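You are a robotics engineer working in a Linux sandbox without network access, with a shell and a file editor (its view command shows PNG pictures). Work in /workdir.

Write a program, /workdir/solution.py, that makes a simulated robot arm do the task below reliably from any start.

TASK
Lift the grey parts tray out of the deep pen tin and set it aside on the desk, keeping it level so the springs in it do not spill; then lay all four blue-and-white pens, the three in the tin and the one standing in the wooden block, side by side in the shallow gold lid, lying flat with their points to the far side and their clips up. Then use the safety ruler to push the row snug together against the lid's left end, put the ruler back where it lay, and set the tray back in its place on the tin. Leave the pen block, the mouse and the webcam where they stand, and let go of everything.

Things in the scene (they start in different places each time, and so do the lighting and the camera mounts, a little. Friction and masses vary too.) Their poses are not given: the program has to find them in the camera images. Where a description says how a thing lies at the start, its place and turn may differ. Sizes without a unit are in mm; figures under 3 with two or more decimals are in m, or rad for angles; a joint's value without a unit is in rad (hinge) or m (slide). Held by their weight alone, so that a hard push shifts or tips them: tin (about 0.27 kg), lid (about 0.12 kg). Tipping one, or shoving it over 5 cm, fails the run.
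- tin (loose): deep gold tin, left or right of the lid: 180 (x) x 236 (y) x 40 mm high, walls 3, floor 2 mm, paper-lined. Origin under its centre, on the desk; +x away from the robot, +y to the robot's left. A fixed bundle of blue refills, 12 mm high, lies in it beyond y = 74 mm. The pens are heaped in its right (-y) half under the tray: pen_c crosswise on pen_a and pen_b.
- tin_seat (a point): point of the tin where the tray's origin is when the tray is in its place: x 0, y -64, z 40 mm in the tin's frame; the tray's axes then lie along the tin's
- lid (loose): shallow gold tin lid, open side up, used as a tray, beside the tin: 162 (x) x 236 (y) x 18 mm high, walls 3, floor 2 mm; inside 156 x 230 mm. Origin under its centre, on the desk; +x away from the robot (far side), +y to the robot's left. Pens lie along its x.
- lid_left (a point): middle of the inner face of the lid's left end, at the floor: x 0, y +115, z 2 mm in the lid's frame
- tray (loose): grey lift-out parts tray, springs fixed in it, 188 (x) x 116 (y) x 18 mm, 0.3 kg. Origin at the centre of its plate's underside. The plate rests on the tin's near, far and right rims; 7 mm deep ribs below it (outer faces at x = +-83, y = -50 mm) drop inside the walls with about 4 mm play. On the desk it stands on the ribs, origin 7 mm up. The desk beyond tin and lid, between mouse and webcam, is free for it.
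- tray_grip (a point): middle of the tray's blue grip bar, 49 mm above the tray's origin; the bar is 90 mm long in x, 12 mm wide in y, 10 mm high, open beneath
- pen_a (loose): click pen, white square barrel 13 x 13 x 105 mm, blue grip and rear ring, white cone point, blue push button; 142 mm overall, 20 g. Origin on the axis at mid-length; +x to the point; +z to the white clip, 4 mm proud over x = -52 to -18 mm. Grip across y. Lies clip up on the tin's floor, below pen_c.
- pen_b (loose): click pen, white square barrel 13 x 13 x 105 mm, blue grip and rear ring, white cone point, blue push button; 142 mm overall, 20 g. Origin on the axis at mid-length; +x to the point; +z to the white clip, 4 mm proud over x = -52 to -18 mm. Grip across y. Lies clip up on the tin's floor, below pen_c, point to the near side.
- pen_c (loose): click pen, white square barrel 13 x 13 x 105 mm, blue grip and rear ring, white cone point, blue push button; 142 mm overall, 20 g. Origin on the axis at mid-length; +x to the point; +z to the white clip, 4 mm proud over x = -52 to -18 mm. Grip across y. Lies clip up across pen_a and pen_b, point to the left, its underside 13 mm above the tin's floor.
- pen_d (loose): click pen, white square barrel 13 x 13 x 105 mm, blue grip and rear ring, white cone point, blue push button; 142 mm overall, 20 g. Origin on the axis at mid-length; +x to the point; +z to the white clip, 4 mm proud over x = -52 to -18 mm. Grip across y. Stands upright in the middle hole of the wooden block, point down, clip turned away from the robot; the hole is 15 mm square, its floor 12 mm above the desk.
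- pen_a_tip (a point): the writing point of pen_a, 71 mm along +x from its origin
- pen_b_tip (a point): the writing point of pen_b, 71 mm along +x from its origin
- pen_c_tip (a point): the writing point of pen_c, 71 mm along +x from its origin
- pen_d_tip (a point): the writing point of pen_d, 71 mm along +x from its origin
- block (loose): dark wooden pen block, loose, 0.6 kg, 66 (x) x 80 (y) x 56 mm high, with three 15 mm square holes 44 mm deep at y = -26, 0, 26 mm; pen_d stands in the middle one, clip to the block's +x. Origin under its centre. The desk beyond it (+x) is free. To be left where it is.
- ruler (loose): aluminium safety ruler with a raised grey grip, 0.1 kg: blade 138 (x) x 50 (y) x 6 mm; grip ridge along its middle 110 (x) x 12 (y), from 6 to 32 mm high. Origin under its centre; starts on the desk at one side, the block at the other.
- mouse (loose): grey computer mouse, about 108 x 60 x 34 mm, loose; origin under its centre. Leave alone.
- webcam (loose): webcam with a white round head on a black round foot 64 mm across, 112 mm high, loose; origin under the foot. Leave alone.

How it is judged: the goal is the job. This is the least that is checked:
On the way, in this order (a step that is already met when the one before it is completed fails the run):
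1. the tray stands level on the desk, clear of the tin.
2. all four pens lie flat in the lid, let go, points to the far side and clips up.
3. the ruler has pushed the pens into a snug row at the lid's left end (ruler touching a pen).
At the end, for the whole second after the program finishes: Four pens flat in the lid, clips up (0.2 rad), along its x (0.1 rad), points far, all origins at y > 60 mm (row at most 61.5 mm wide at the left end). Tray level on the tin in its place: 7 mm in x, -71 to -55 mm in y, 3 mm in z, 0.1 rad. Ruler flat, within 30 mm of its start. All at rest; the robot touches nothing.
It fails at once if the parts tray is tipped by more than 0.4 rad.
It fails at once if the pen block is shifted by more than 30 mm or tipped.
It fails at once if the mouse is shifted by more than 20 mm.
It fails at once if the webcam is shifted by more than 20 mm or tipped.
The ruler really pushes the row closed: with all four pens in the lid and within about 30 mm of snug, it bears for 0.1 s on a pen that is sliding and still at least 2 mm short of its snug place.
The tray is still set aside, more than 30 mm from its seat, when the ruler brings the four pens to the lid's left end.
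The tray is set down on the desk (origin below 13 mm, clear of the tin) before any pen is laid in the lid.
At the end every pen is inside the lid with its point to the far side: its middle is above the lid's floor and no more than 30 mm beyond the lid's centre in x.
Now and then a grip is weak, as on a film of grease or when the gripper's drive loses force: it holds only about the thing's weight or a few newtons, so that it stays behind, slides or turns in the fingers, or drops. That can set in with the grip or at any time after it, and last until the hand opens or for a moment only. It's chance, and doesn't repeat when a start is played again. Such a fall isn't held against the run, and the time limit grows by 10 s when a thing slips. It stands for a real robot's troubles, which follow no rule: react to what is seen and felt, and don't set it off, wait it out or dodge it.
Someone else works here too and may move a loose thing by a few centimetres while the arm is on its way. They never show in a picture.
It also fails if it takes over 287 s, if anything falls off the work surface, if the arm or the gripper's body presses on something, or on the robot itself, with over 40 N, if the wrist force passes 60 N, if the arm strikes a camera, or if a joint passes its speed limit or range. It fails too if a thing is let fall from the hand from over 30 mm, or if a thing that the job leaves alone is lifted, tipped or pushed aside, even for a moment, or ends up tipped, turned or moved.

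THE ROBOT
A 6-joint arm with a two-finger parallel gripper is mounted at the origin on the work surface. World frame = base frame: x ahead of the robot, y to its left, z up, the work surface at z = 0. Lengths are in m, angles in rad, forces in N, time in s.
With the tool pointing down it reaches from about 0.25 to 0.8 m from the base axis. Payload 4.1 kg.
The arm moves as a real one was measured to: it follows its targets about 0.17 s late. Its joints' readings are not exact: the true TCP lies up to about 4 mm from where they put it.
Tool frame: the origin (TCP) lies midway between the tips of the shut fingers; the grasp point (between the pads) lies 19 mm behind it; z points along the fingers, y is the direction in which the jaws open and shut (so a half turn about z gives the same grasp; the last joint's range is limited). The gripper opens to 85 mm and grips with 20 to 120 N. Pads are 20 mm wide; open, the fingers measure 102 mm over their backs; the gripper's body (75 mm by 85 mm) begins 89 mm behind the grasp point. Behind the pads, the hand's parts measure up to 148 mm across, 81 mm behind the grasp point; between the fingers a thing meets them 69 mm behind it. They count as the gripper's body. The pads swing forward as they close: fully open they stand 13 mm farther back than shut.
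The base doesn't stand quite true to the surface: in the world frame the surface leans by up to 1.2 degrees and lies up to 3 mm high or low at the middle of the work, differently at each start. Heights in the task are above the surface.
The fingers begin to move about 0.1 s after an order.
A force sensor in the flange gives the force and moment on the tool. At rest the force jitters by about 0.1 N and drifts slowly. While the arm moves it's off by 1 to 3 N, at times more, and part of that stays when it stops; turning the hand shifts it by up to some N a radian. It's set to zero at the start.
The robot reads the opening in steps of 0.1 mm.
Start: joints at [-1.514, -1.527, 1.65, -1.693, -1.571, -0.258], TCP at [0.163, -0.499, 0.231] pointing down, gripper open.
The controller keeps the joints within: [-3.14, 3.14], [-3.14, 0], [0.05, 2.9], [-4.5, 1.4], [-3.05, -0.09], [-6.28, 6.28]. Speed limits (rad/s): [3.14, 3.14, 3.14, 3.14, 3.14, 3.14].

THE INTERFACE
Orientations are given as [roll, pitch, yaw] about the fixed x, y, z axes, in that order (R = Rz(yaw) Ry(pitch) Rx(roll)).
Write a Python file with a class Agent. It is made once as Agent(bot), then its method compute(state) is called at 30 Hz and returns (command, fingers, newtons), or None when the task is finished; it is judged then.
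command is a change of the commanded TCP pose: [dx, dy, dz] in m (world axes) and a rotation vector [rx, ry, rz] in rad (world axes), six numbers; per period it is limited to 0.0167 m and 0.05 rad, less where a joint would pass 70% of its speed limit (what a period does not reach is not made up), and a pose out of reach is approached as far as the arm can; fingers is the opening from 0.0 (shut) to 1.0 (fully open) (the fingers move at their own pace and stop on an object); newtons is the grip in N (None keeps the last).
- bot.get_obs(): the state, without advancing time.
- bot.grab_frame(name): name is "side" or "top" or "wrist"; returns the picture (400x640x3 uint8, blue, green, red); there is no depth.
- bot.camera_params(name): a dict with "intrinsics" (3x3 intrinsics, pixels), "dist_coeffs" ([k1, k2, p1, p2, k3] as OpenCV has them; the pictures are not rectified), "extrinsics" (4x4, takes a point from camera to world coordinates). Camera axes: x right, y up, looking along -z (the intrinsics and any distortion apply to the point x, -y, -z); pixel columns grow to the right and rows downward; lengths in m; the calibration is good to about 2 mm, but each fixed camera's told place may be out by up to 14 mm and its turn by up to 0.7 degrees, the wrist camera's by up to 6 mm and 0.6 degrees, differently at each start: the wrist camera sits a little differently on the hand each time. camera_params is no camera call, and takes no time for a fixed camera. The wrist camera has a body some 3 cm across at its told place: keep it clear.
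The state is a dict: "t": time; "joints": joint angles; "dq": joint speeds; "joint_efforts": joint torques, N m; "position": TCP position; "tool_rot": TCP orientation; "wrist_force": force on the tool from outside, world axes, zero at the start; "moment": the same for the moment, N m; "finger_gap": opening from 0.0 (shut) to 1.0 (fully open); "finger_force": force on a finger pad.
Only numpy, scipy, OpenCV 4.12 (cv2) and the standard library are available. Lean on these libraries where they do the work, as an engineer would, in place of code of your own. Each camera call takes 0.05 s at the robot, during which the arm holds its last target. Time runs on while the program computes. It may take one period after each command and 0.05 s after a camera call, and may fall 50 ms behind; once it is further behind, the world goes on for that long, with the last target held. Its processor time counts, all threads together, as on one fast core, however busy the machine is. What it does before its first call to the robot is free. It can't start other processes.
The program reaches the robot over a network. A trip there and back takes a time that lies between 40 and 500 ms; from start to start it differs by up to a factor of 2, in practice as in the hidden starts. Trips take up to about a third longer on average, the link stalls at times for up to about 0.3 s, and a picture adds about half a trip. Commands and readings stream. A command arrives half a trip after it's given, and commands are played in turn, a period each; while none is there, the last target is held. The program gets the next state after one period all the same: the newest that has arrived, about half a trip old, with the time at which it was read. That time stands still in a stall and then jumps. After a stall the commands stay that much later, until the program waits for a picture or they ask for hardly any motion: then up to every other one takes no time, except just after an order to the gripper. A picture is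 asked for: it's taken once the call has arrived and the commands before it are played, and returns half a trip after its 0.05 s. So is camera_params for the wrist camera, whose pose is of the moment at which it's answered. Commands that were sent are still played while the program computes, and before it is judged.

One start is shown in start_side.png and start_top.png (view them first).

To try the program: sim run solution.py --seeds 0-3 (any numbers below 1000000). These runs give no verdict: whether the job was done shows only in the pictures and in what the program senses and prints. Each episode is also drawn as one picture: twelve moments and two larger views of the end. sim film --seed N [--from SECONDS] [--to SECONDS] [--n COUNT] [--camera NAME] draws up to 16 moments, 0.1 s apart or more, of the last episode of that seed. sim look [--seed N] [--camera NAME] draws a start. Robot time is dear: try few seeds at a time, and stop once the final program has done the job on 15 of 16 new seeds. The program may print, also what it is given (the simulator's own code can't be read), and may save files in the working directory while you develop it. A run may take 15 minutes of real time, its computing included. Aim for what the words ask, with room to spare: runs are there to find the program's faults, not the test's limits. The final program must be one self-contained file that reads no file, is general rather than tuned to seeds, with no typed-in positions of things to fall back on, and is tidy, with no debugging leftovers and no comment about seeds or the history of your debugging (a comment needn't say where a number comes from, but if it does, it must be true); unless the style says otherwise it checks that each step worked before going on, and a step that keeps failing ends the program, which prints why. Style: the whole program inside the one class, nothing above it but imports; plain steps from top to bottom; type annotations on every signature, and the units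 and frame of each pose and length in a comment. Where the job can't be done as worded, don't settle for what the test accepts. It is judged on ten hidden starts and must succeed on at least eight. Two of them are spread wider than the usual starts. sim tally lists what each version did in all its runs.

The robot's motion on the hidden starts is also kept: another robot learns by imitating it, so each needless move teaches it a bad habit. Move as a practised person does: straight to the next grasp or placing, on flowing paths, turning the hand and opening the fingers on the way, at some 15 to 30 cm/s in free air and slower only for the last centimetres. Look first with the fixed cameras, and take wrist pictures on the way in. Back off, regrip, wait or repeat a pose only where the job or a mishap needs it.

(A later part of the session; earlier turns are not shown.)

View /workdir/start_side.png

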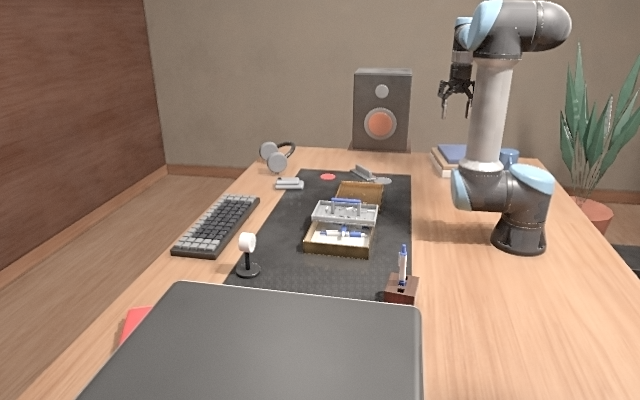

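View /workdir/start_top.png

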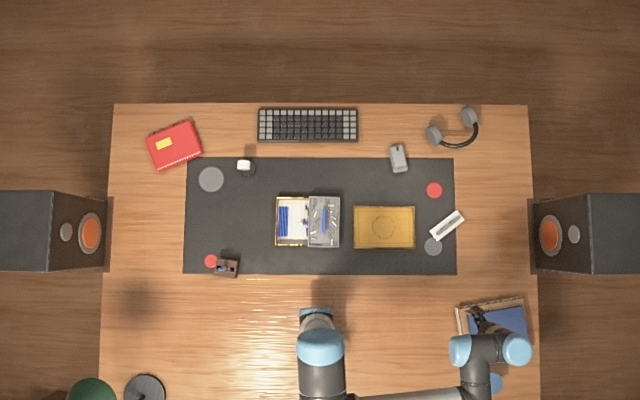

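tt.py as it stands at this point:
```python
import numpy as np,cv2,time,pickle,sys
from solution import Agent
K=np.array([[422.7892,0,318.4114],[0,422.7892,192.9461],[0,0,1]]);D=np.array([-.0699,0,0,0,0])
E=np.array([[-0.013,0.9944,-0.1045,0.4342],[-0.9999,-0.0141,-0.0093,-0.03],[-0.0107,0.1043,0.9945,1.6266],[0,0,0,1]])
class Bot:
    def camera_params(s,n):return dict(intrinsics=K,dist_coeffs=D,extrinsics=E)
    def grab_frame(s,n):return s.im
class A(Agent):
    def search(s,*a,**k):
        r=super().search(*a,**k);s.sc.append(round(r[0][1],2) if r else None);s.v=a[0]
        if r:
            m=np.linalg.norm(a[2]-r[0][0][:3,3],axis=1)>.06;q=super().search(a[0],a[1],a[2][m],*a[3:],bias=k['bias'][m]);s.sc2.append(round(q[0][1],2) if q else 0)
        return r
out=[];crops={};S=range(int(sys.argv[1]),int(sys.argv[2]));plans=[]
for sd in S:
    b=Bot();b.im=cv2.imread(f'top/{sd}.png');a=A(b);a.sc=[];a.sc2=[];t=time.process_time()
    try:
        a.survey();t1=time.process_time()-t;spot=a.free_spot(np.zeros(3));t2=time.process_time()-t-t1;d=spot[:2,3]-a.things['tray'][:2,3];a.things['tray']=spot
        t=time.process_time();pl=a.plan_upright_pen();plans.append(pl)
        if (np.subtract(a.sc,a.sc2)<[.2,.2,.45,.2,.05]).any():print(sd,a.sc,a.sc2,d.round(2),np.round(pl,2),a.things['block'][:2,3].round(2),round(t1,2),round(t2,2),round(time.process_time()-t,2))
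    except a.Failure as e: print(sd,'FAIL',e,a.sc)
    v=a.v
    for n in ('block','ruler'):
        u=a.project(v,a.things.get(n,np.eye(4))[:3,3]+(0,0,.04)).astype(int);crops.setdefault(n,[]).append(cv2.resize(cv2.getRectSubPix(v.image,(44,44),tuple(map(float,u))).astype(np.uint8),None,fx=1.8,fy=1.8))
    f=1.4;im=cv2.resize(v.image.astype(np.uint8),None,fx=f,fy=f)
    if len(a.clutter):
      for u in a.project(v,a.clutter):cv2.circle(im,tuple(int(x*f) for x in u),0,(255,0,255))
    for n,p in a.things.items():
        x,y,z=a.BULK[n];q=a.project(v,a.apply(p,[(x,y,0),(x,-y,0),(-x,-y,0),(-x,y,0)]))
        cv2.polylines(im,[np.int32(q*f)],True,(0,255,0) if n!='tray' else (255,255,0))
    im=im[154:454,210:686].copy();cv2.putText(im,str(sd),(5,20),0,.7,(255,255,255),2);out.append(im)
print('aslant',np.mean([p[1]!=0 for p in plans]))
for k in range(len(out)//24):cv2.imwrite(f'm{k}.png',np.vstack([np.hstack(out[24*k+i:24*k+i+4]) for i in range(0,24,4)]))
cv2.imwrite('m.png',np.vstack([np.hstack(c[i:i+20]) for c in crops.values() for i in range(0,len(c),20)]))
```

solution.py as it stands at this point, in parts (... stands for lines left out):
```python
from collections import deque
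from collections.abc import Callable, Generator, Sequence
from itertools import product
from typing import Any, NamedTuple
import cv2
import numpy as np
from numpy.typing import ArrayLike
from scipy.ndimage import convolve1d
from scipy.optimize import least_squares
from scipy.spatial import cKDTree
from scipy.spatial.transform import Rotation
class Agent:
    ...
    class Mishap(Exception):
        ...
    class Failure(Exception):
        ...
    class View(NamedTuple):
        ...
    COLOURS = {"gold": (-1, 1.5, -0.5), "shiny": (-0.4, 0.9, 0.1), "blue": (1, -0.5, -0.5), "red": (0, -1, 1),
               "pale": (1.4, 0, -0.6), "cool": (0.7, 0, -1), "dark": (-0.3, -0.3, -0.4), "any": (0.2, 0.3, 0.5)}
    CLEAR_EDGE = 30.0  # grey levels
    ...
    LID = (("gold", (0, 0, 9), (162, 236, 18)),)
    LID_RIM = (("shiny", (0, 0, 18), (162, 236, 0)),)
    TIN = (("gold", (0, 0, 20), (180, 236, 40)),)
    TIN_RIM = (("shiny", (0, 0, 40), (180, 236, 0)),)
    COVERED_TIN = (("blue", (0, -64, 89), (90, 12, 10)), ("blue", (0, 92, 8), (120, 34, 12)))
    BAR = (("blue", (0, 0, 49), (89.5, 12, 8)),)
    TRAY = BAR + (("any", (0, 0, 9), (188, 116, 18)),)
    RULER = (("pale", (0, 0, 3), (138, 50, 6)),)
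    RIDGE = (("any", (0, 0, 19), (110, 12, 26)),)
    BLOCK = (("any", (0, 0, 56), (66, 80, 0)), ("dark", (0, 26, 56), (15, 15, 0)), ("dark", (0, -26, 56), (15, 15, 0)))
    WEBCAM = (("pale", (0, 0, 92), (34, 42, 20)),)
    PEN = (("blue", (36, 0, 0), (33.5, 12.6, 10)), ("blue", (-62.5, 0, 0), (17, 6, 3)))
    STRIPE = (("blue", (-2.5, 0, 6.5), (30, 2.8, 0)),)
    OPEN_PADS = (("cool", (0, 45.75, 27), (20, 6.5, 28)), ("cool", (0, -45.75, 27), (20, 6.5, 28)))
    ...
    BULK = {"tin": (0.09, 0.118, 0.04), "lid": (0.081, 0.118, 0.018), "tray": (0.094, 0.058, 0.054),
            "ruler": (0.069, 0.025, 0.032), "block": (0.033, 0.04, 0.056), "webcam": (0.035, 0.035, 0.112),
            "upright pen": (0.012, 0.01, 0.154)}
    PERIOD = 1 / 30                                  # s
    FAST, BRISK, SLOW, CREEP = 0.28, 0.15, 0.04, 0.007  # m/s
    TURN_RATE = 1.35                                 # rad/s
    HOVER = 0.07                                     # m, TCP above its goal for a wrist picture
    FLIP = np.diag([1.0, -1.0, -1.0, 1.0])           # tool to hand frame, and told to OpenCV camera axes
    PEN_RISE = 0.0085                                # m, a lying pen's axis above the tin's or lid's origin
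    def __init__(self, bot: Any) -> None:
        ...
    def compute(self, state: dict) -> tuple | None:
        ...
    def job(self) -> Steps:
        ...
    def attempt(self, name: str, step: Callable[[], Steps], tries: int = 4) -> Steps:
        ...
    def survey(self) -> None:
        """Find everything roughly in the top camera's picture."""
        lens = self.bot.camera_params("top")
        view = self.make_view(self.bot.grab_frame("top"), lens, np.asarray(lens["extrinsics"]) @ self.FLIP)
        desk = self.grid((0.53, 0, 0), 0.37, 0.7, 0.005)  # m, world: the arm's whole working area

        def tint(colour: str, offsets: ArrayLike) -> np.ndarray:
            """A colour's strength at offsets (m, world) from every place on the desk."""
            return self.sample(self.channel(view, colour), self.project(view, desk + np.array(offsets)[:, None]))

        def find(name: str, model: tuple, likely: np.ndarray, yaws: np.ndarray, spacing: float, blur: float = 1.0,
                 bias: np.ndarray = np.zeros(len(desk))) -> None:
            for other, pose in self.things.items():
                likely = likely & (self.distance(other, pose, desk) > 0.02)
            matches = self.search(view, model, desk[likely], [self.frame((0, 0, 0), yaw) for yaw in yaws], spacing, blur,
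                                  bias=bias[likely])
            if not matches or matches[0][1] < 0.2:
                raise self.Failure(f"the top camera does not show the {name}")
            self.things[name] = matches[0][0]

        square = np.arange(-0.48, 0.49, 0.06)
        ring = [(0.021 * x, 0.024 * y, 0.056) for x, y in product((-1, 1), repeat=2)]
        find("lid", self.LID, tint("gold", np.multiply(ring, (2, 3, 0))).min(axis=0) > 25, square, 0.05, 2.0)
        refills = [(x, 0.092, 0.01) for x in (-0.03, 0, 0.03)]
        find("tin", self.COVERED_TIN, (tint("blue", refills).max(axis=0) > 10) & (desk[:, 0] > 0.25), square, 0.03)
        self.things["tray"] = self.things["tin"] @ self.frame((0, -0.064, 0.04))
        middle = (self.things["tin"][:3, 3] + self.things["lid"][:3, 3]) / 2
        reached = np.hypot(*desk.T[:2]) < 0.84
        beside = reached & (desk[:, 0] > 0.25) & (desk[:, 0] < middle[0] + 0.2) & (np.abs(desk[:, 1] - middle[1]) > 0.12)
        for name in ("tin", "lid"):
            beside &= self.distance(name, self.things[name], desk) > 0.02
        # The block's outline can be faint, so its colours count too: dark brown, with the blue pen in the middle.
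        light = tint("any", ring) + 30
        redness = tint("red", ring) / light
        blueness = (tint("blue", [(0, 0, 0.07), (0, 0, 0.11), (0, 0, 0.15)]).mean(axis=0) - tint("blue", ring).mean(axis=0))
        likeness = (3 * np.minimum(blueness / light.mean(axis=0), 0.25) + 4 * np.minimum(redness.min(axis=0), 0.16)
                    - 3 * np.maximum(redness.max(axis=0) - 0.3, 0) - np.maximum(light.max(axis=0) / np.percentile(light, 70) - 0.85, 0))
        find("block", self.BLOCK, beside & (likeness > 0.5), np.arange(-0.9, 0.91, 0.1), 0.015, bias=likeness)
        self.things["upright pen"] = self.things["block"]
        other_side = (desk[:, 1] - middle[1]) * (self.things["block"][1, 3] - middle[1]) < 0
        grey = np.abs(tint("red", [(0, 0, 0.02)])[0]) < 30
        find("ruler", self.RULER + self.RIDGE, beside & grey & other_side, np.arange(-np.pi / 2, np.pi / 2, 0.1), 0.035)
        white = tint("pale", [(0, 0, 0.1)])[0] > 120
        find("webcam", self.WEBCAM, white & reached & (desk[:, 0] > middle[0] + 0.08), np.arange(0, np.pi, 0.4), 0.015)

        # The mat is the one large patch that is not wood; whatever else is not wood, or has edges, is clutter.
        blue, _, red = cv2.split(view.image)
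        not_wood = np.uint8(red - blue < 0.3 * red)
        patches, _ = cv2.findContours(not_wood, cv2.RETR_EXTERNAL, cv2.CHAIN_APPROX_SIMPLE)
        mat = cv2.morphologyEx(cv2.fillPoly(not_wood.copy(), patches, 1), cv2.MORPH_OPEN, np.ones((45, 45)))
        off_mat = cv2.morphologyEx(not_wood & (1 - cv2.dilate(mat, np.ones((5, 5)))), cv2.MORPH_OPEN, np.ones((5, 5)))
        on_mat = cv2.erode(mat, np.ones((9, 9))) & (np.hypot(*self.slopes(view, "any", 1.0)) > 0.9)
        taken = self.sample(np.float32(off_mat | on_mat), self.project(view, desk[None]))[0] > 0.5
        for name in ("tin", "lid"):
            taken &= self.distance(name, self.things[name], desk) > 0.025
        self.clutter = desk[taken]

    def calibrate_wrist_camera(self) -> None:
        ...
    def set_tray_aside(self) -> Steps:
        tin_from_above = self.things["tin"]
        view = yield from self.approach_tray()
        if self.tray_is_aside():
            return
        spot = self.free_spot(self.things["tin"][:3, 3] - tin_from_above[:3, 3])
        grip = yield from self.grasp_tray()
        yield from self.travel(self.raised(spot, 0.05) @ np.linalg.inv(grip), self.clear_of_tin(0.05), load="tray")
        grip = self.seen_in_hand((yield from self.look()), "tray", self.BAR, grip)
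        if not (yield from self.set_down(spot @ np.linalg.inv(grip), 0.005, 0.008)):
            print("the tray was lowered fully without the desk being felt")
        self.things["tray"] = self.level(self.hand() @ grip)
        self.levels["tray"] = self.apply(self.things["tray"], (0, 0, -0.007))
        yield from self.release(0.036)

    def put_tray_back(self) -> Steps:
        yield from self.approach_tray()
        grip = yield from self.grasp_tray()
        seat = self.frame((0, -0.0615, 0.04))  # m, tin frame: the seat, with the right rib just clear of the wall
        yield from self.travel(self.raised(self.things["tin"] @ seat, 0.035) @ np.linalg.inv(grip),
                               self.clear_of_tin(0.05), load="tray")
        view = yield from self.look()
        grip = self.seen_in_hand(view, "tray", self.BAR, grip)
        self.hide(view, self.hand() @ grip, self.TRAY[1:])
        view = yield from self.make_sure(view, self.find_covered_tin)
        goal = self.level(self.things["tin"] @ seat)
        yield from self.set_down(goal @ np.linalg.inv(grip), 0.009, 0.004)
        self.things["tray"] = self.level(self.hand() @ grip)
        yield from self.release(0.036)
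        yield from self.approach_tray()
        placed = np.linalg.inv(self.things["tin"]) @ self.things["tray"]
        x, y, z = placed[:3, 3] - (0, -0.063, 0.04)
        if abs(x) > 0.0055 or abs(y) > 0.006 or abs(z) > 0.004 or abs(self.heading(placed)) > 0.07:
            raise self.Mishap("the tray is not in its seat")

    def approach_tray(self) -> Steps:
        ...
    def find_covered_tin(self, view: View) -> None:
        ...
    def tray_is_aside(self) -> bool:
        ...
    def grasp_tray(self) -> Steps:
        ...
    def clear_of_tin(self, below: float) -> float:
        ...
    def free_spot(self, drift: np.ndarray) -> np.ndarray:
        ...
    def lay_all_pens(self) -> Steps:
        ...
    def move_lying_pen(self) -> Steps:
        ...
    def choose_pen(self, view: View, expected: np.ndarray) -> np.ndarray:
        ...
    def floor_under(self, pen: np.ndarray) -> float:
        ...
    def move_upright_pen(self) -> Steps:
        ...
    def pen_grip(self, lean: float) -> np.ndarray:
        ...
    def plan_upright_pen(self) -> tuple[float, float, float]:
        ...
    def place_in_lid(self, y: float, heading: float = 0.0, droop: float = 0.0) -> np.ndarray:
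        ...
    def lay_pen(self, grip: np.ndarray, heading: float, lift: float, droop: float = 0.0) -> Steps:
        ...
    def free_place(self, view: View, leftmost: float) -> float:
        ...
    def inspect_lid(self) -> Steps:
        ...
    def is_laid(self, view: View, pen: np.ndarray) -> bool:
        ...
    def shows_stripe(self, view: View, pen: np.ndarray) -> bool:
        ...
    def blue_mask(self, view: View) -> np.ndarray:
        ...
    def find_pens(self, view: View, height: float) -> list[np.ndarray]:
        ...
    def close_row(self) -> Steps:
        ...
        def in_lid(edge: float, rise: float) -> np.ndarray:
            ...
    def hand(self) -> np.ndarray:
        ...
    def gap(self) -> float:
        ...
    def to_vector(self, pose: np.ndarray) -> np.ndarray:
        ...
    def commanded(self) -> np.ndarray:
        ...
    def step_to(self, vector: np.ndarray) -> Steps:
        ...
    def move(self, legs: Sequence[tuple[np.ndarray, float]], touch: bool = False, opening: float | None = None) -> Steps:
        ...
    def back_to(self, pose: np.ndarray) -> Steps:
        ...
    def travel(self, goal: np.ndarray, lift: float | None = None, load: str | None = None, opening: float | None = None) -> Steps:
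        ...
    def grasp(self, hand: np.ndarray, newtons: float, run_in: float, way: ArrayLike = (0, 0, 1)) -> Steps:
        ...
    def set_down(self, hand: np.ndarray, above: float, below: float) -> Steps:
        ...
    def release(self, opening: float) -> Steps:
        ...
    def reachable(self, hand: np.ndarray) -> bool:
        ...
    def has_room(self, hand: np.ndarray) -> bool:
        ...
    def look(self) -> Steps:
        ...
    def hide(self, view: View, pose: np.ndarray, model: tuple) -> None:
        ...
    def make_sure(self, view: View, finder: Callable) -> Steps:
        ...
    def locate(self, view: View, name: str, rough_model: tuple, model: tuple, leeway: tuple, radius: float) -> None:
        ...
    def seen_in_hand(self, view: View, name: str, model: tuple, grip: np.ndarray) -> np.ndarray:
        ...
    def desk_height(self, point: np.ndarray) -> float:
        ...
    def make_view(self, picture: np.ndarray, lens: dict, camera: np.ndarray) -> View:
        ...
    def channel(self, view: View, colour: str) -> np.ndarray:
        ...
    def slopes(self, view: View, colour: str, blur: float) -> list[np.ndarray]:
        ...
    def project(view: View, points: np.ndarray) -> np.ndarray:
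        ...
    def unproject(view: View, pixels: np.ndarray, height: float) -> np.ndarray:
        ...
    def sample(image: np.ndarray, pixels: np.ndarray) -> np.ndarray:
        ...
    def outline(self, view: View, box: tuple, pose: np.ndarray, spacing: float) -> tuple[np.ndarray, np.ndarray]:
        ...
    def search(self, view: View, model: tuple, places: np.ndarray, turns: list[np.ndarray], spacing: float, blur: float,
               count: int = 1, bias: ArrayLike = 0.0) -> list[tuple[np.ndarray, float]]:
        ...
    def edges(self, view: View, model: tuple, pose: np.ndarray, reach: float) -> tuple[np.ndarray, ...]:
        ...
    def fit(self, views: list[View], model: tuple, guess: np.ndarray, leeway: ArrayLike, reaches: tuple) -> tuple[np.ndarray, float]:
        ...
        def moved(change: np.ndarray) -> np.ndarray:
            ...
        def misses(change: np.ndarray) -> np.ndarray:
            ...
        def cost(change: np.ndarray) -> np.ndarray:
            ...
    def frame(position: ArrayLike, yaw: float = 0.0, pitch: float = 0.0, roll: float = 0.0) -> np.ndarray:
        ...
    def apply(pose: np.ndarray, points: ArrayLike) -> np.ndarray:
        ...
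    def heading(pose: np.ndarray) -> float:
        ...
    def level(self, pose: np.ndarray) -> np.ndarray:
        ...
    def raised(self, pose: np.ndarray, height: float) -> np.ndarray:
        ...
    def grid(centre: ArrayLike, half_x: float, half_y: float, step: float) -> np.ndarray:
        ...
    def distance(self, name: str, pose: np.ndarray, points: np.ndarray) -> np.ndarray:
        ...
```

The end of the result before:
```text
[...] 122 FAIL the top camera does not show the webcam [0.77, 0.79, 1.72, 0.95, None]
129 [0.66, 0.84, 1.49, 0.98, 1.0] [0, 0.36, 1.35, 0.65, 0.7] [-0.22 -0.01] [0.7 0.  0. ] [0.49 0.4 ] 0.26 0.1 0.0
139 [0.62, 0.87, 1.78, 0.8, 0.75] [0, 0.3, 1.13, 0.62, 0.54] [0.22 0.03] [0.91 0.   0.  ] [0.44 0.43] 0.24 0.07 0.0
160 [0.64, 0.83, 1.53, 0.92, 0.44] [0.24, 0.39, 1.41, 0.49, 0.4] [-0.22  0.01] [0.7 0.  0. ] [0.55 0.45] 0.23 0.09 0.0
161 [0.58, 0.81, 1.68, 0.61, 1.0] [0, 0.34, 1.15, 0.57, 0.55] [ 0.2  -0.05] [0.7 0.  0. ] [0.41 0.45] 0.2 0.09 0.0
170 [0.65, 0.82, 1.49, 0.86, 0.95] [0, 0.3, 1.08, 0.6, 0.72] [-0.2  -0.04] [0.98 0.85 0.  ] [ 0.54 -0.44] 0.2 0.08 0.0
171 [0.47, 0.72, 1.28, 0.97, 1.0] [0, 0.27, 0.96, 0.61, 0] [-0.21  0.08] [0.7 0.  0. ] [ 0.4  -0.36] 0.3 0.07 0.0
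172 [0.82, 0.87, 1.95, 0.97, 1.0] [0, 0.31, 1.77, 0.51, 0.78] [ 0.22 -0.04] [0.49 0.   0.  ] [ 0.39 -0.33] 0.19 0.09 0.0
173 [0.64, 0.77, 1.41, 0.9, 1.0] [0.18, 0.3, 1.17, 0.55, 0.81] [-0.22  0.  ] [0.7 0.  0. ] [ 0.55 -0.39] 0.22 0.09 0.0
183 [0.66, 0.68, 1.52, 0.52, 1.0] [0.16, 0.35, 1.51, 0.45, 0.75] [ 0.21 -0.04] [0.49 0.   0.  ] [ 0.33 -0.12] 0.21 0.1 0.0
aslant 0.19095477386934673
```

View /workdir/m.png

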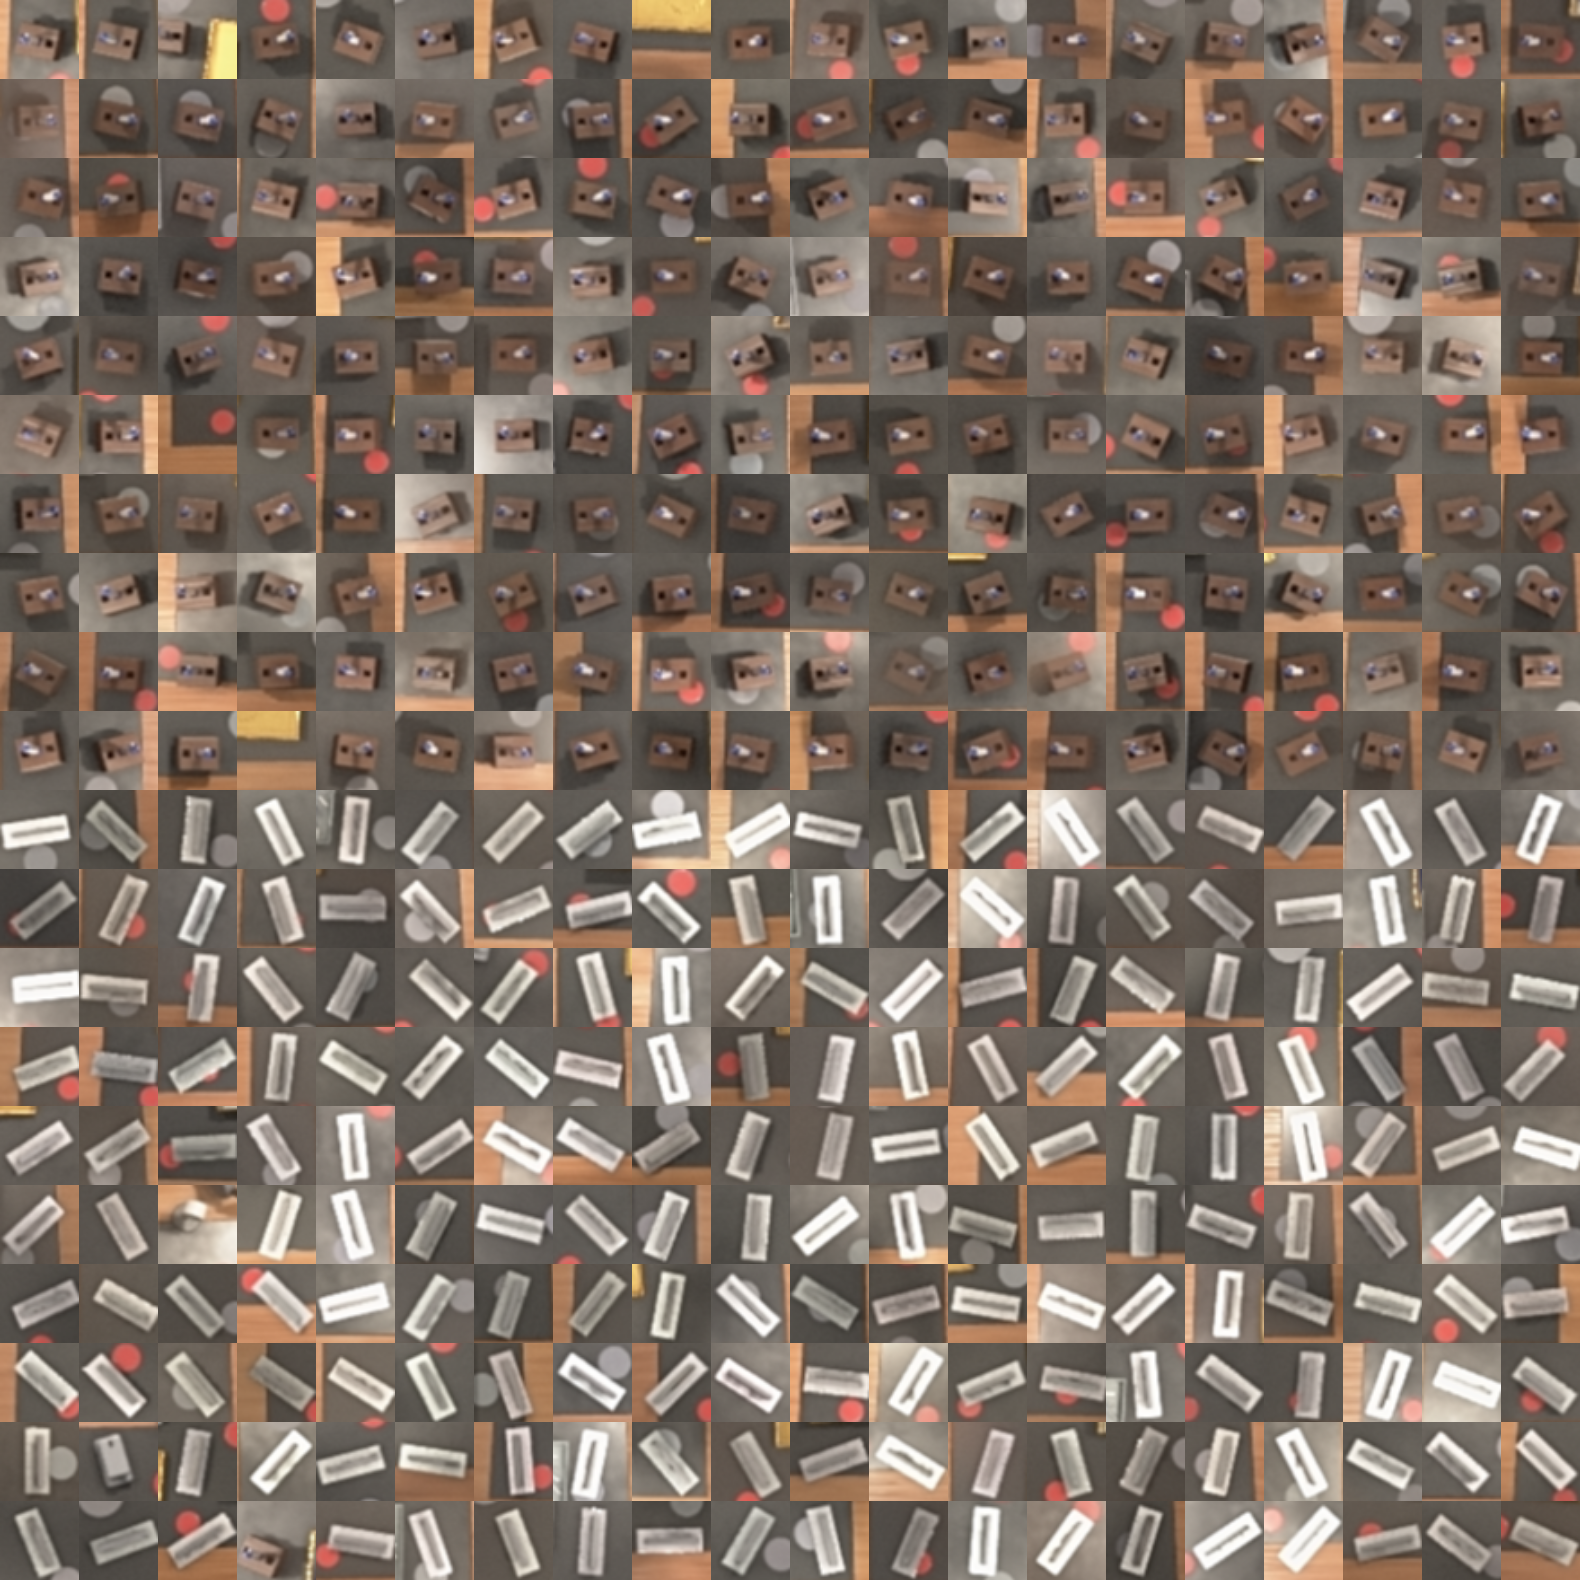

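```bash
cd /workdir; python3 - <<'E'
s=open('solution.py').read()
i=s.index('        square = np.arange(-0.48');j=s.index('        # The mat is the one large')
s=s[:i]+'''        square = np.arange(-0.48, 0.49, 0.06)
        reached = (desk[:, 0] > 0.25) & (np.hypot(*desk.T[:2]) < 0.84)
        find("lid", self.LID, tint("gold", self.grid((0, 0, 0), 0.04, 0.07, 0.08)).min(axis=0) > 25, square, 0.05, 2.0)
        refills = tint("blue", self.grid((0, 0.092, 0.01), 0.03, 0, 0.03)).max(axis=0) > 10
        find("tin", self.COVERED_TIN, reached & refills, square, 0.03)
        self.things["tray"] = self.things["tin"] @ self.frame((0, -0.064, 0.04))
        ahead, left, _ = (desk - (self.things["tin"][:3, 3] + self.things["lid"][:3, 3]) / 2).T
        beside = reached & (ahead < 0.2) & (np.abs(left) > 0.12)
        grey = np.abs(tint("red", [(0, 0, 0.02)])[0]) < 30
        find("ruler", self.RULER + self.RIDGE, beside & grey, np.arange(-np.pi / 2, np.pi / 2, 0.1), 0.035)
        other_side = left * left[np.argmin(self.distance("ruler", self.things["ruler"], desk))] < 0

        # The block's outline can be faint, so its colours count too: dark brown all round, with the blue pen in the middle.
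        ring = [(0.021 * x, 0.022 * y, 0.056) for x, y in product((-1, 1), (-1, 0, 1))]
        light = tint("any", ring) + 30
        redness = tint("red", ring) / light
        blueness = tint("gold", ring).min(axis=0) - tint("gold", [(0, 0, z) for z in (0.06, 0.13, 0.15)]).mean(axis=0)
        likeness = (5 * np.minimum(blueness / light.mean(axis=0), 0.12) + 4 * np.minimum(redness.min(axis=0), 0.16)
                    - 3 * np.maximum(redness.max(axis=0) - 0.3, 0) - np.maximum(light.max(axis=0) / np.percentile(light, 70) - 0.85, 0))
        find("block", self.BLOCK, beside & other_side & (likeness > 0.2), np.arange(-0.9, 0.91, 0.1), 0.015, bias=likeness)
        self.things["upright pen"] = self.things["block"]
        white = tint("any", [(0, 0, 0.1)])[0] / 255
        find("webcam", self.WEBCAM, (ahead > 0.08) & (np.hypot(*desk.T[:2]) < 0.9) & grey & (white > 0.5), np.arange(0, np.pi, 0.4), 0.015, bias=white)

'''+s[j:]
s=s.replace('& grey & (white > 0.5)','& (tint("pale", [(0, 0, 0.1)])[0] > 80)')
open('solution.py','w').write(s)
E
sed -i "s/<\[.2,.2,.45,.2,.05\]/<[.2,.2,.2,.4,.05]/; s/('block','ruler')/('block','webcam')/" tt.py
OMP_NUM_THREADS=1 python3 tt.py 0 200 | sed 's/np.float32//g'
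```

View /workdir/m.png

View /workdir/top/161.png

```text
2 [0.8, 0.79, 0.79, 1.16, 1.98] [0.31, 0.3, 0.57, 0.87, 1.52] [0.21 0.02] [ 1.12 -0.85  0.  ] [0.6  0.42] 0.46 0.09 0.0
8 [0.72, 0.78, 0.87, 1.49, 1.98] [0.06, 0.24, 0.52, 1.15, 1.58] [0.22 0.07] [0.63 0.   0.  ] [0.37 0.37] 0.37 0.11 0.0
16 [0.85, 0.85, 0.72, 1.52, 1.96] [0.25, 0.33, 0.57, 0.59, 1.39] [-0.22  0.05] [0.7 0.  0. ] [ 0.44 -0.49] 0.49 0.11 0.0
24 [0.54, 0.71, 0.77, 1.59, 1.95] [0, 0.31, 0.63, 0.66, 1.54] [-0.22  0.  ] [0.7 0.  0. ] [0.51 0.29] 0.58 0.09 0.0
69 [0.56, 0.74, 0.66, 1.63, 1.93] [0, 0.25, 0.47, 0.89, 1.31] [0.2  0.14] [1.05 0.85 0.  ] [ 0.51 -0.42] 0.49 0.09 0.0
95 [0.6, 0.84, 1.0, 1.12, 1.96] [0, 0.31, 0.65, 0.81, 1.62] [-0.22  0.01] [0.91 0.   0.  ] [0.58 0.42] 0.49 0.09 0.0
139 [0.62, 0.87, 0.78, 1.75, 1.95] [0, 0.3, 0.59, 0.72, 1.49] [0.23 0.07] [0.91 0.   0.  ] [0.44 0.43] 0.48 0.08 0.0
140 [0.69, 0.86, 0.94, 1.84, 1.68] [0.29, 0.31, 0.58, 0.9, 1.65] [-0.21  0.08] [0.7 0.  0. ] [ 0.41 -0.32] 0.53 0.07 0.0
143 [0.55, 0.74, 0.7, 1.77, 1.39] [0, 0.28, 0.5, 0.75, 1.26] [-0.22  0.  ] [0.91 0.   0.  ] [ 0.46 -0.42] 0.58 0.09 0.0
161 [0.58, 0.81, 0.63, 1.54, 1.93] [0, 0.34, 0.62, 0.7, 1.24] [ 0.2  -0.05] [0.7 0.  0. ] [0.41 0.45] 0.44 0.08 0.0
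169 [0.6, 0.8, 0.73, 1.49, 1.97] [0, 0.34, 0.54, 0.64, 1.41] [-0.22  0.  ] [0.7 0.  0. ] [ 0.44 -0.45] 0.52 0.1 0.0
aslant 0.19
```

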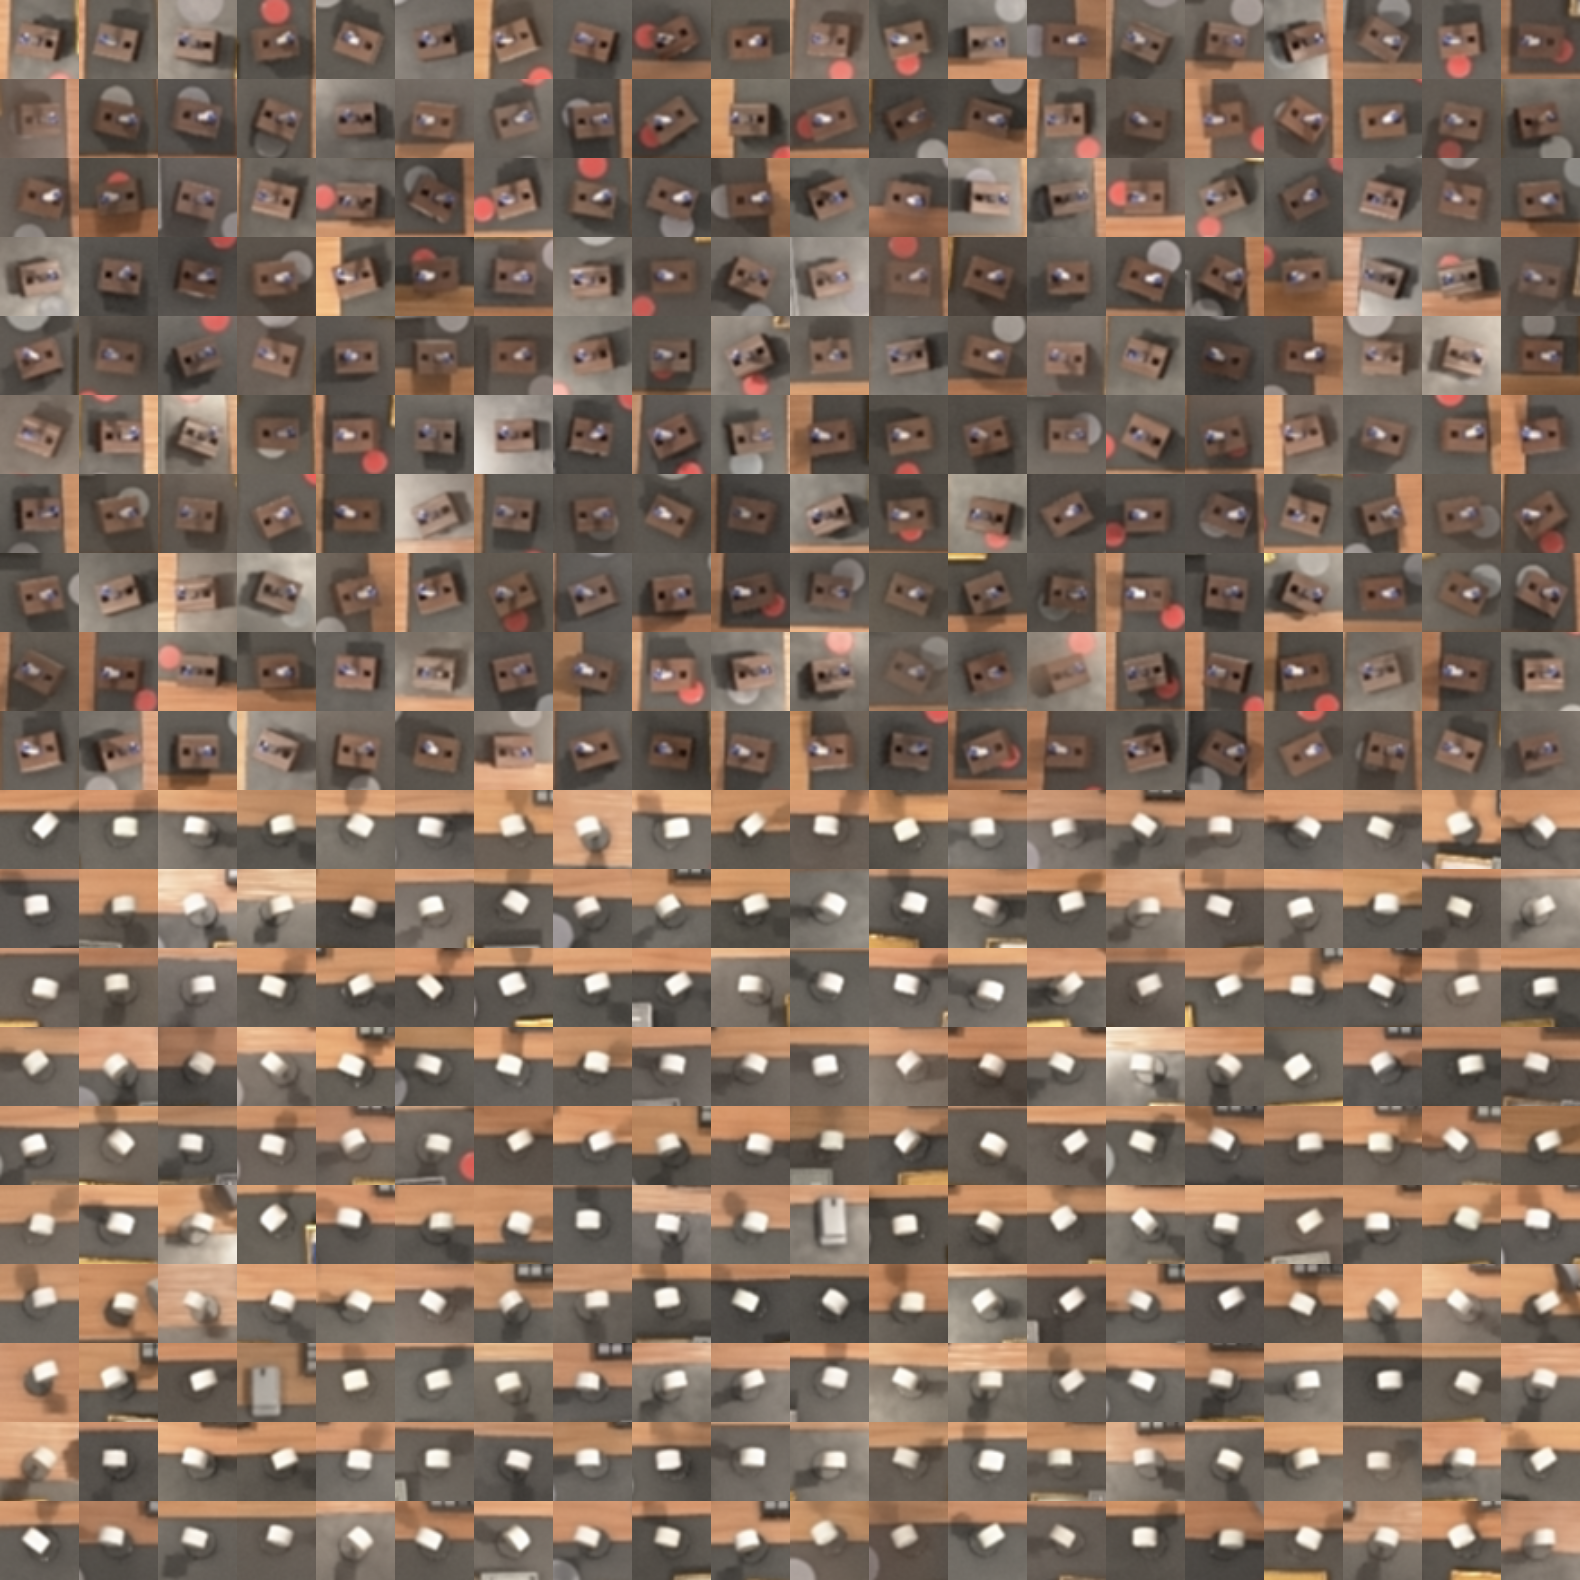

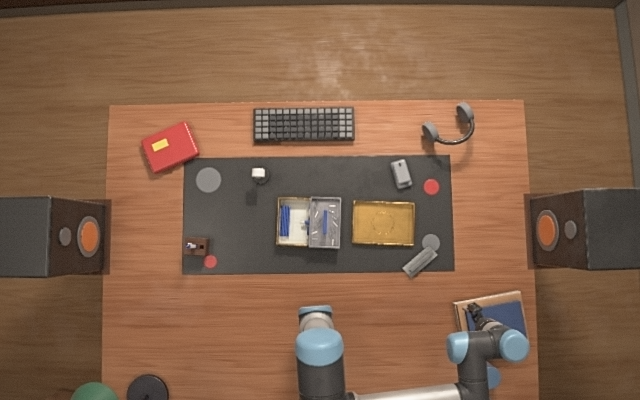

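```bash
cd /workdir; python3 - <<'E'
s=open('solution.py').read()
s=s.replace('''np.arange(-np.pi / 2, np.pi / 2, 0.1), 0.035)''','''np.arange(-np.pi / 2, np.pi / 2, 0.1), 0.035,
             bias=-2 * np.maximum(ahead - 0.08, 0))  # farther back it could be the mouse''')
open('solution.py','w').write(s)
E
cat > devtail.py <<'E'

import pickle as _pk, os as _os, time as _tm, sys as _sys
np.set_printoptions(precision=1,suppress=True,linewidth=170)
_Base=Agent
class Agent(_Base):
    def __init__(s,bot):
        super().__init__(bot);s.n=0;s.log=[];s.tag=None;s.trace=[];s.pics=[];s.cur=None;s.rec=[];s.slow=0
    def L(s,*a): s.log.append(f"{s.state['t']:6.1f} "+' '.join(str(x) for x in a))
    def sh(s,p): return np.r_[p[:3,3]*1000,Rotation.from_matrix(p[:3,:3]).as_euler('xyz',degrees=True)]
    def compute(s,st):
        t=_tm.process_time()
        try: r=super().compute(st)
        except BaseException as e:
            import traceback;s.L(traceback.format_exc());print(traceback.format_exc());r=None
        t=_tm.process_time()-t
        if t>.3:s.L('cpu',round(t,2))
        s.trace.append(np.r_[st['t'],st['position'],s.target[:3],st['wrist_force'],st['finger_gap']*85,st['finger_force'],s.opening*1000])
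        if r is None or len(s.trace)%150==0:
            _os.makedirs('/workdir/runs',exist_ok=True)
            open(f'/workdir/runs/{s.tag}.log','w').write('\n'.join(s.log)+'\n')
            _pk.dump((np.array(s.trace),s.pics[s.n:],s.lens),open(f'/workdir/runs/{s.tag}_{len(s.trace):05d}.pk','wb'));s.n=len(s.pics)
        return r
    def survey(s):
        s.tag='%06d'%int(s.bot.camera_params('top')['intrinsics'][0][0]*1000%1e6);print('tag',s.tag)
        import glob
        for f in glob.glob(f'/workdir/runs/{s.tag}*'):_os.remove(f)
        super().survey()
        for n,p in s.things.items():s.L('top',n,s.sh(p))
    def calibrate_wrist_camera(s):
        super().calibrate_wrist_camera();told=np.linalg.inv(s.hand())@np.asarray(s.lens['extrinsics'])@s.FLIP;s.L('mount corr',s.sh(told@np.linalg.inv(s.mount)))
    def make_view(s,picture,lens,camera):
        v=super().make_view(picture,lens,camera);s.pics.append(dict(t=s.state['t'],im=picture,cam=camera,lens=lens,free=v.free,fits=[],hand=s.hand(),gap=s.gap()));return v
    def look(s):
        v=yield from super().look();s.L('LOOK',len(s.pics)-1,s.sh(s.hand()),'gap',round(s.gap()*1000,1));return v
    def fit(s,views,model,guess,leeway,reaches):
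        p,a=super().fit(views,model,guess,leeway,reaches);who=_sys._getframe(1).f_code.co_name
        s.pics[-1]['fits'].append((model,p,a))
        if who=='seen_in_hand':s.L('   inhand',s.sh(np.linalg.inv(s.hand())@p),round(a,2),'was',s.sh(np.linalg.inv(s.hand())@guess))
        else:s.L('   fit',who,_sys._getframe(1).f_locals.get('name',''),s.sh(p),round(a,2))
        return p,a
    def grasp(s,hand,*a,**k):
        yield from super().grasp(hand,*a,**k);s.L('GRASP',s.sh(hand),round(s.gap()*1000,1),round(s.state['finger_force']))
    def set_down(s,hand,*a):
        r=yield from super().set_down(hand,*a);s.L('SETDOWN',r,'dz',round((s.target[2]-hand[2,3])*1000,1));return r
    def release(s,o):
        s.L('RELEASE',s.sh(s.commanded()));yield from super().release(o)
    class Mishap(Exception):
        pass
_print=print
E
cat > dev.sh <<'E'
#!/bin/bash
cd /workdir; cat solution.py devtail.py ${2:-/dev/null} > dev.py; sim run dev.py --seeds $1
E
chmod +x dev.sh
cat > show.py <<'E'
import sys,glob,pickle,cv2,numpy as np
from solution import Agent
a=Agent(None);tag=sys.argv[1];pics=[]
for f in sorted(glob.glob(f'runs/{tag}_*.pk')): tr,p,lens=pickle.load(open(f,'rb'));pics+=p
sel=[int(x) for x in sys.argv[2:]] or range(2,len(pics));out=[]
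for i in sel:
    d=pics[i];v=a.make_view(d['im'],d['lens'],d['cam']);im=v.image.astype(np.uint8)
    cv2.drawContours(im,cv2.findContours(d['free'],cv2.RETR_LIST,cv2.CHAIN_APPROX_SIMPLE)[0],-1,(0,0,255),1)
    for m,p,ag in d['fits']:
        for b in m:
            for u in a.project(v,a.apply(p,a.outline(v,b,p,.003)[0])):cv2.circle(im,tuple(int(round(x)) for x in u),0,(0,255,0) if ag>.45 else (255,0,255),-1)
    cv2.putText(im,f"{i} t={d['t']:.1f}",(8,25),0,.7,(255,255,255),2);out.append(im)
n=3 if len(out)>4 else 2
out+=[out[0]*0]*(-len(out)%n)
cv2.imwrite('m.png',np.vstack([np.hstack(out[i:i+n]) for i in range(0,len(out),n)]))
E
./dev.sh 0; cat runs/*.log
```

```text
seed 0: ran (40.0 s, 1.06 s of it while the program computed)
  peaks (forces smoothed over 0.04 s; joint_speed as a share of its limit): {'wrist_N': 16.52, 'joint_speed': 0.69}
  printed:
    tag 422789
    19.1 s, laying the pens: the hand met something
    Stopped at 38.3 s: the four pens could not be laid in the lid
seed 0 drawn, picture: /workdir/pics/film_3_0.png
1 run
   0.0 top lid [510.  265.    0.    0.    0.    3.4]
   0.0 top tin [500.  -60.    0.    0.    0.   -6.9]
   0.0 top tray [ 492.3 -123.5   40.     0.     0.    -6.9]
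   0.0 top ruler [ 475.  -425.     0.     0.     0.   -84.3]
   0.0 top block [455.  460.    0.    0.    0.  -11.5]
   0.0 top upright pen [455.  460.    0.    0.    0.  -11.5]
   0.0 top webcam [ 715. -220.    0.    0.    0.    0.]
   0.0    fit calibrate_wrist_camera  [-2.5 -2.5  4.7  0.   0.   0.3] 0.55
   0.0 mount corr [-2.5 -2.5  4.7  0.   0.   0.3]
   3.4 LOOK 2 [ 462.5 -120.   150.     0.    -0.    -6.9] gap 36.0
   3.4    fit locate tray [ 489.8 -124.4   31.7   -1.5    0.    -5.8] 0.86
   3.4    fit locate tin [494.4 -56.2  -0.2   0.   -0.1  -5.7] 0.98
   5.2 GRASP [ 489.9 -123.2   63.7    0.     0.    -5.8] 9.5 50
   7.3 LOOK 3 [702.1 -49.2  88.3   0.    0.1  -5.7] gap 9.1
   7.3    inhand [ -4.7   0.1 -32.    0.    0.    0. ] 0.91 was [  0.   0. -32.   0.   0.   0.]
   7.3    inhand [ -4.1   0.2 -33.9   0.   -1.   -0. ] 0.91 was [  0.   0. -32.   0.   0.   0.]
  10.0 SETDOWN True dz -6.1
  10.0 RELEASE [707.2 -50.   32.7  -0.   -0.   -5.8]
  12.7 LOOK 4 [ 488.8 -116.    85.2   -0.    -0.1   84.3] gap 23.9
  12.7    fit locate tin [ 488.4 -111.8    0.9    0.8    0.    -5.6] 0.87
  12.7    fit find_pens  [668.1 -43.3  14.    0.    0.   -5.7] 0.27
  12.7    fit find_pens  [485.7 -97.6  19.6   0.    0.   87.1] 0.91
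  12.7    fit find_pens  [486.5 -59.3   7.    0.    0.    4.8] 0.84
  12.7    fit choose_pen lid [485.9 -97.5  22.6   0.    0.   87. ] 0.85
  14.2 GRASP [485.9 -97.5  18.4   0.    0.   87. ] 10.9 27
  17.2 LOOK 5 [489.5 355.9  70.8  -0.    0.    3.5] gap 10.9
  17.2    inhand [-1.1 -0.1  4.2  0.   0.   0.1] 0.86 was [ 0.   0.   4.2 -0.   0.   0. ]
  17.2    inhand [-1.6  0.  -0.8 -0.  -0.3  0.1] 0.97 was [ 0.   0.   4.2 -0.   0.   0. ]
  17.2    fit locate lid [502.  267.6   3.3   0.6   0.1   2.4] 1.0
  18.1 RELEASE [499.3 359.5  10.1   0.    0.    2.3]
  21.3 LOOK 6 [484.4 454.1 174.9  -0.   50.  -11.5] gap 30.0
  21.3    fit locate block [438.4 458.3   9.8   0.6   0.9 -11. ] 0.93
  22.9 GRASP [440.9 457.9  89.6   0.   50.  -11. ] 10.8 28
  26.6 LOOK 7 [468.2 331.   81.8   0.  -39.4   2.3] gap 10.8
  26.6    inhand [-4.6 -0.   0.5 -0.2 40.  -0.3] 0.77 was [-4.1 -0.   0.1  0.  40.  -0. ]
  26.6    inhand [-1.8 -0.2  5.7 -0.1 44.5 -0.2] 0.8 was [-4.1 -0.   0.1  0.  40.  -0. ]
  26.6    fit locate lid [504.7 271.5   4.4   1.1   0.1   2.8] 1.0
  27.7 RELEASE [506.7 311.5  17.8   0.  -40.    3. ]
  30.8 LOOK 8 [455.7 282.2 119.9  -0.   -3.9   2.9] gap 30.0
  30.8    fit locate lid [502.8 271.4   5.3   1.3   0.1   2.5] 1.0
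  30.8    fit find_pens  [500.3 363.3   7.8   0.    0.    2.4] 0.91
  30.8    fit find_pens  [500.  313.3   8.2   0.    0.    3.5] 0.96
  30.8    fit find_pens  [ 494.    31.     6.7    0.     0.  -170.8] 0.26
  30.8    fit find_pens  [460.6  41.7  16.3   0.    0.  -21.7] 0.21
  30.8    fit find_pens  [471.5  26.4  11.6   0.    0.   -8. ] 0.35
  30.8    fit find_pens  [471.5  26.4  11.6   0.    0.   -8. ] 0.35
  31.9 LOOK 9 [447.5 279.  130.3  -0.   -0.    2.5] gap 30.0
  31.9    fit locate lid [502.2 271.5   5.4   1.    0.1   2.4] 1.0
  31.9    fit find_pens  [499.7 363.6   7.3   0.    0.    2.5] 0.86
  31.9    fit find_pens  [499.3 313.3   9.4   0.    0.    3.2] 0.95
  32.7 LOOK 10 [446.8 279.2 130.5   0.    0.    2.4] gap 30.0
  32.7    fit locate lid [502.3 271.7   5.4   1.1   0.    2.4] 1.0
  32.7    fit find_pens  [499.7 363.5   7.8   0.    0.    2.4] 0.89
  32.7    fit find_pens  [499.6 313.4  10.2   0.    0.    3.2] 0.95
  33.4 LOOK 11 [446.9 279.3 130.4  -0.    0.    2.4] gap 30.0
  33.4    fit locate lid [502.5 271.6   5.4   1.1   0.    2.4] 1.0
  33.4    fit find_pens  [499.9 363.6   7.5   0.    0.    2.4] 0.89
  33.4    fit find_pens  [499.8 313.4   9.6   0.    0.    3.2] 0.96
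  34.1 LOOK 12 [447.1 279.3 130.4   0.   -0.    2.4] gap 30.0
  34.1    fit locate lid [502.6 271.5   5.4   1.2   0.    2.4] 1.0
  34.1    fit find_pens  [500.1 363.6   6.9   0.    0.    2.4] 0.9
  34.1    fit find_pens  [499.8 313.2  10.4   0.    0.    3.2] 0.96
  34.9 LOOK 13 [447.2 279.2 130.4  -0.    0.    2.4] gap 30.0
  34.9    fit locate lid [502.6 271.4   5.5   1.2   0.    2.4] 1.0
  34.9    fit find_pens  [499.9 363.2   8.2   0.    0.    2.4] 0.94
  34.9    fit find_pens  [499.8 313.2  10.3   0.    0.    3.2] 0.98
  35.6 LOOK 14 [447.2 279.1 130.5  -0.   -0.    2.4] gap 30.0
  35.6    fit locate lid [502.6 271.4   5.5   1.2   0.    2.4] 1.0
  35.6    fit find_pens  [499.9 363.3   8.5   0.    0.    2.6] 0.84
  35.6    fit find_pens  [499.7 313.1  10.6   0.    0.    3.2] 0.95
  36.4 LOOK 15 [447.2 279.1 130.5  -0.    0.    2.4] gap 30.0
  36.4    fit locate lid [502.6 271.5   5.5   1.1   0.    2.4] 1.0
  36.4    fit find_pens  [499.8 363.7   7.1   0.    0.    2.5] 0.88
  36.4    fit find_pens  [499.7 313.2  10.6   0.    0.    3.2] 0.97
  37.1 LOOK 16 [447.2 279.1 130.4   0.    0.    2.4] gap 30.0
  37.1    fit locate lid [502.6 271.5   5.4   1.1   0.    2.4] 1.0
  37.1    fit find_pens  [499.8 363.7   7.3   0.    0.    2.5] 0.87
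  37.1    fit find_pens  [499.7 313.2  10.6   0.    0.    3.2] 0.98
  37.9 LOOK 17 [447.2 279.2 130.4   0.   -0.    2.4] gap 30.0
  37.9    fit locate lid [502.6 271.5   5.4   1.2   0.1   2.4] 1.0
  37.9    fit find_pens  [499.8 363.4   7.9   0.    0.    2.5] 0.9
  37.9    fit find_pens  [499.7 313.3  10.    0.    0.    3.2] 0.97
  38.6 LOOK 18 [447.2 279.2 130.4  -0.    0.    2.4] gap 30.0
  38.6    fit locate lid [502.5 271.6   5.4   1.2   0.    2.4] 1.0
  38.6    fit find_pens  [499.8 363.6   7.2   0.    0.    2.4] 0.92
  38.6    fit find_pens  [499.7 313.3  10.4   0.    0.    3.2] 0.96
```

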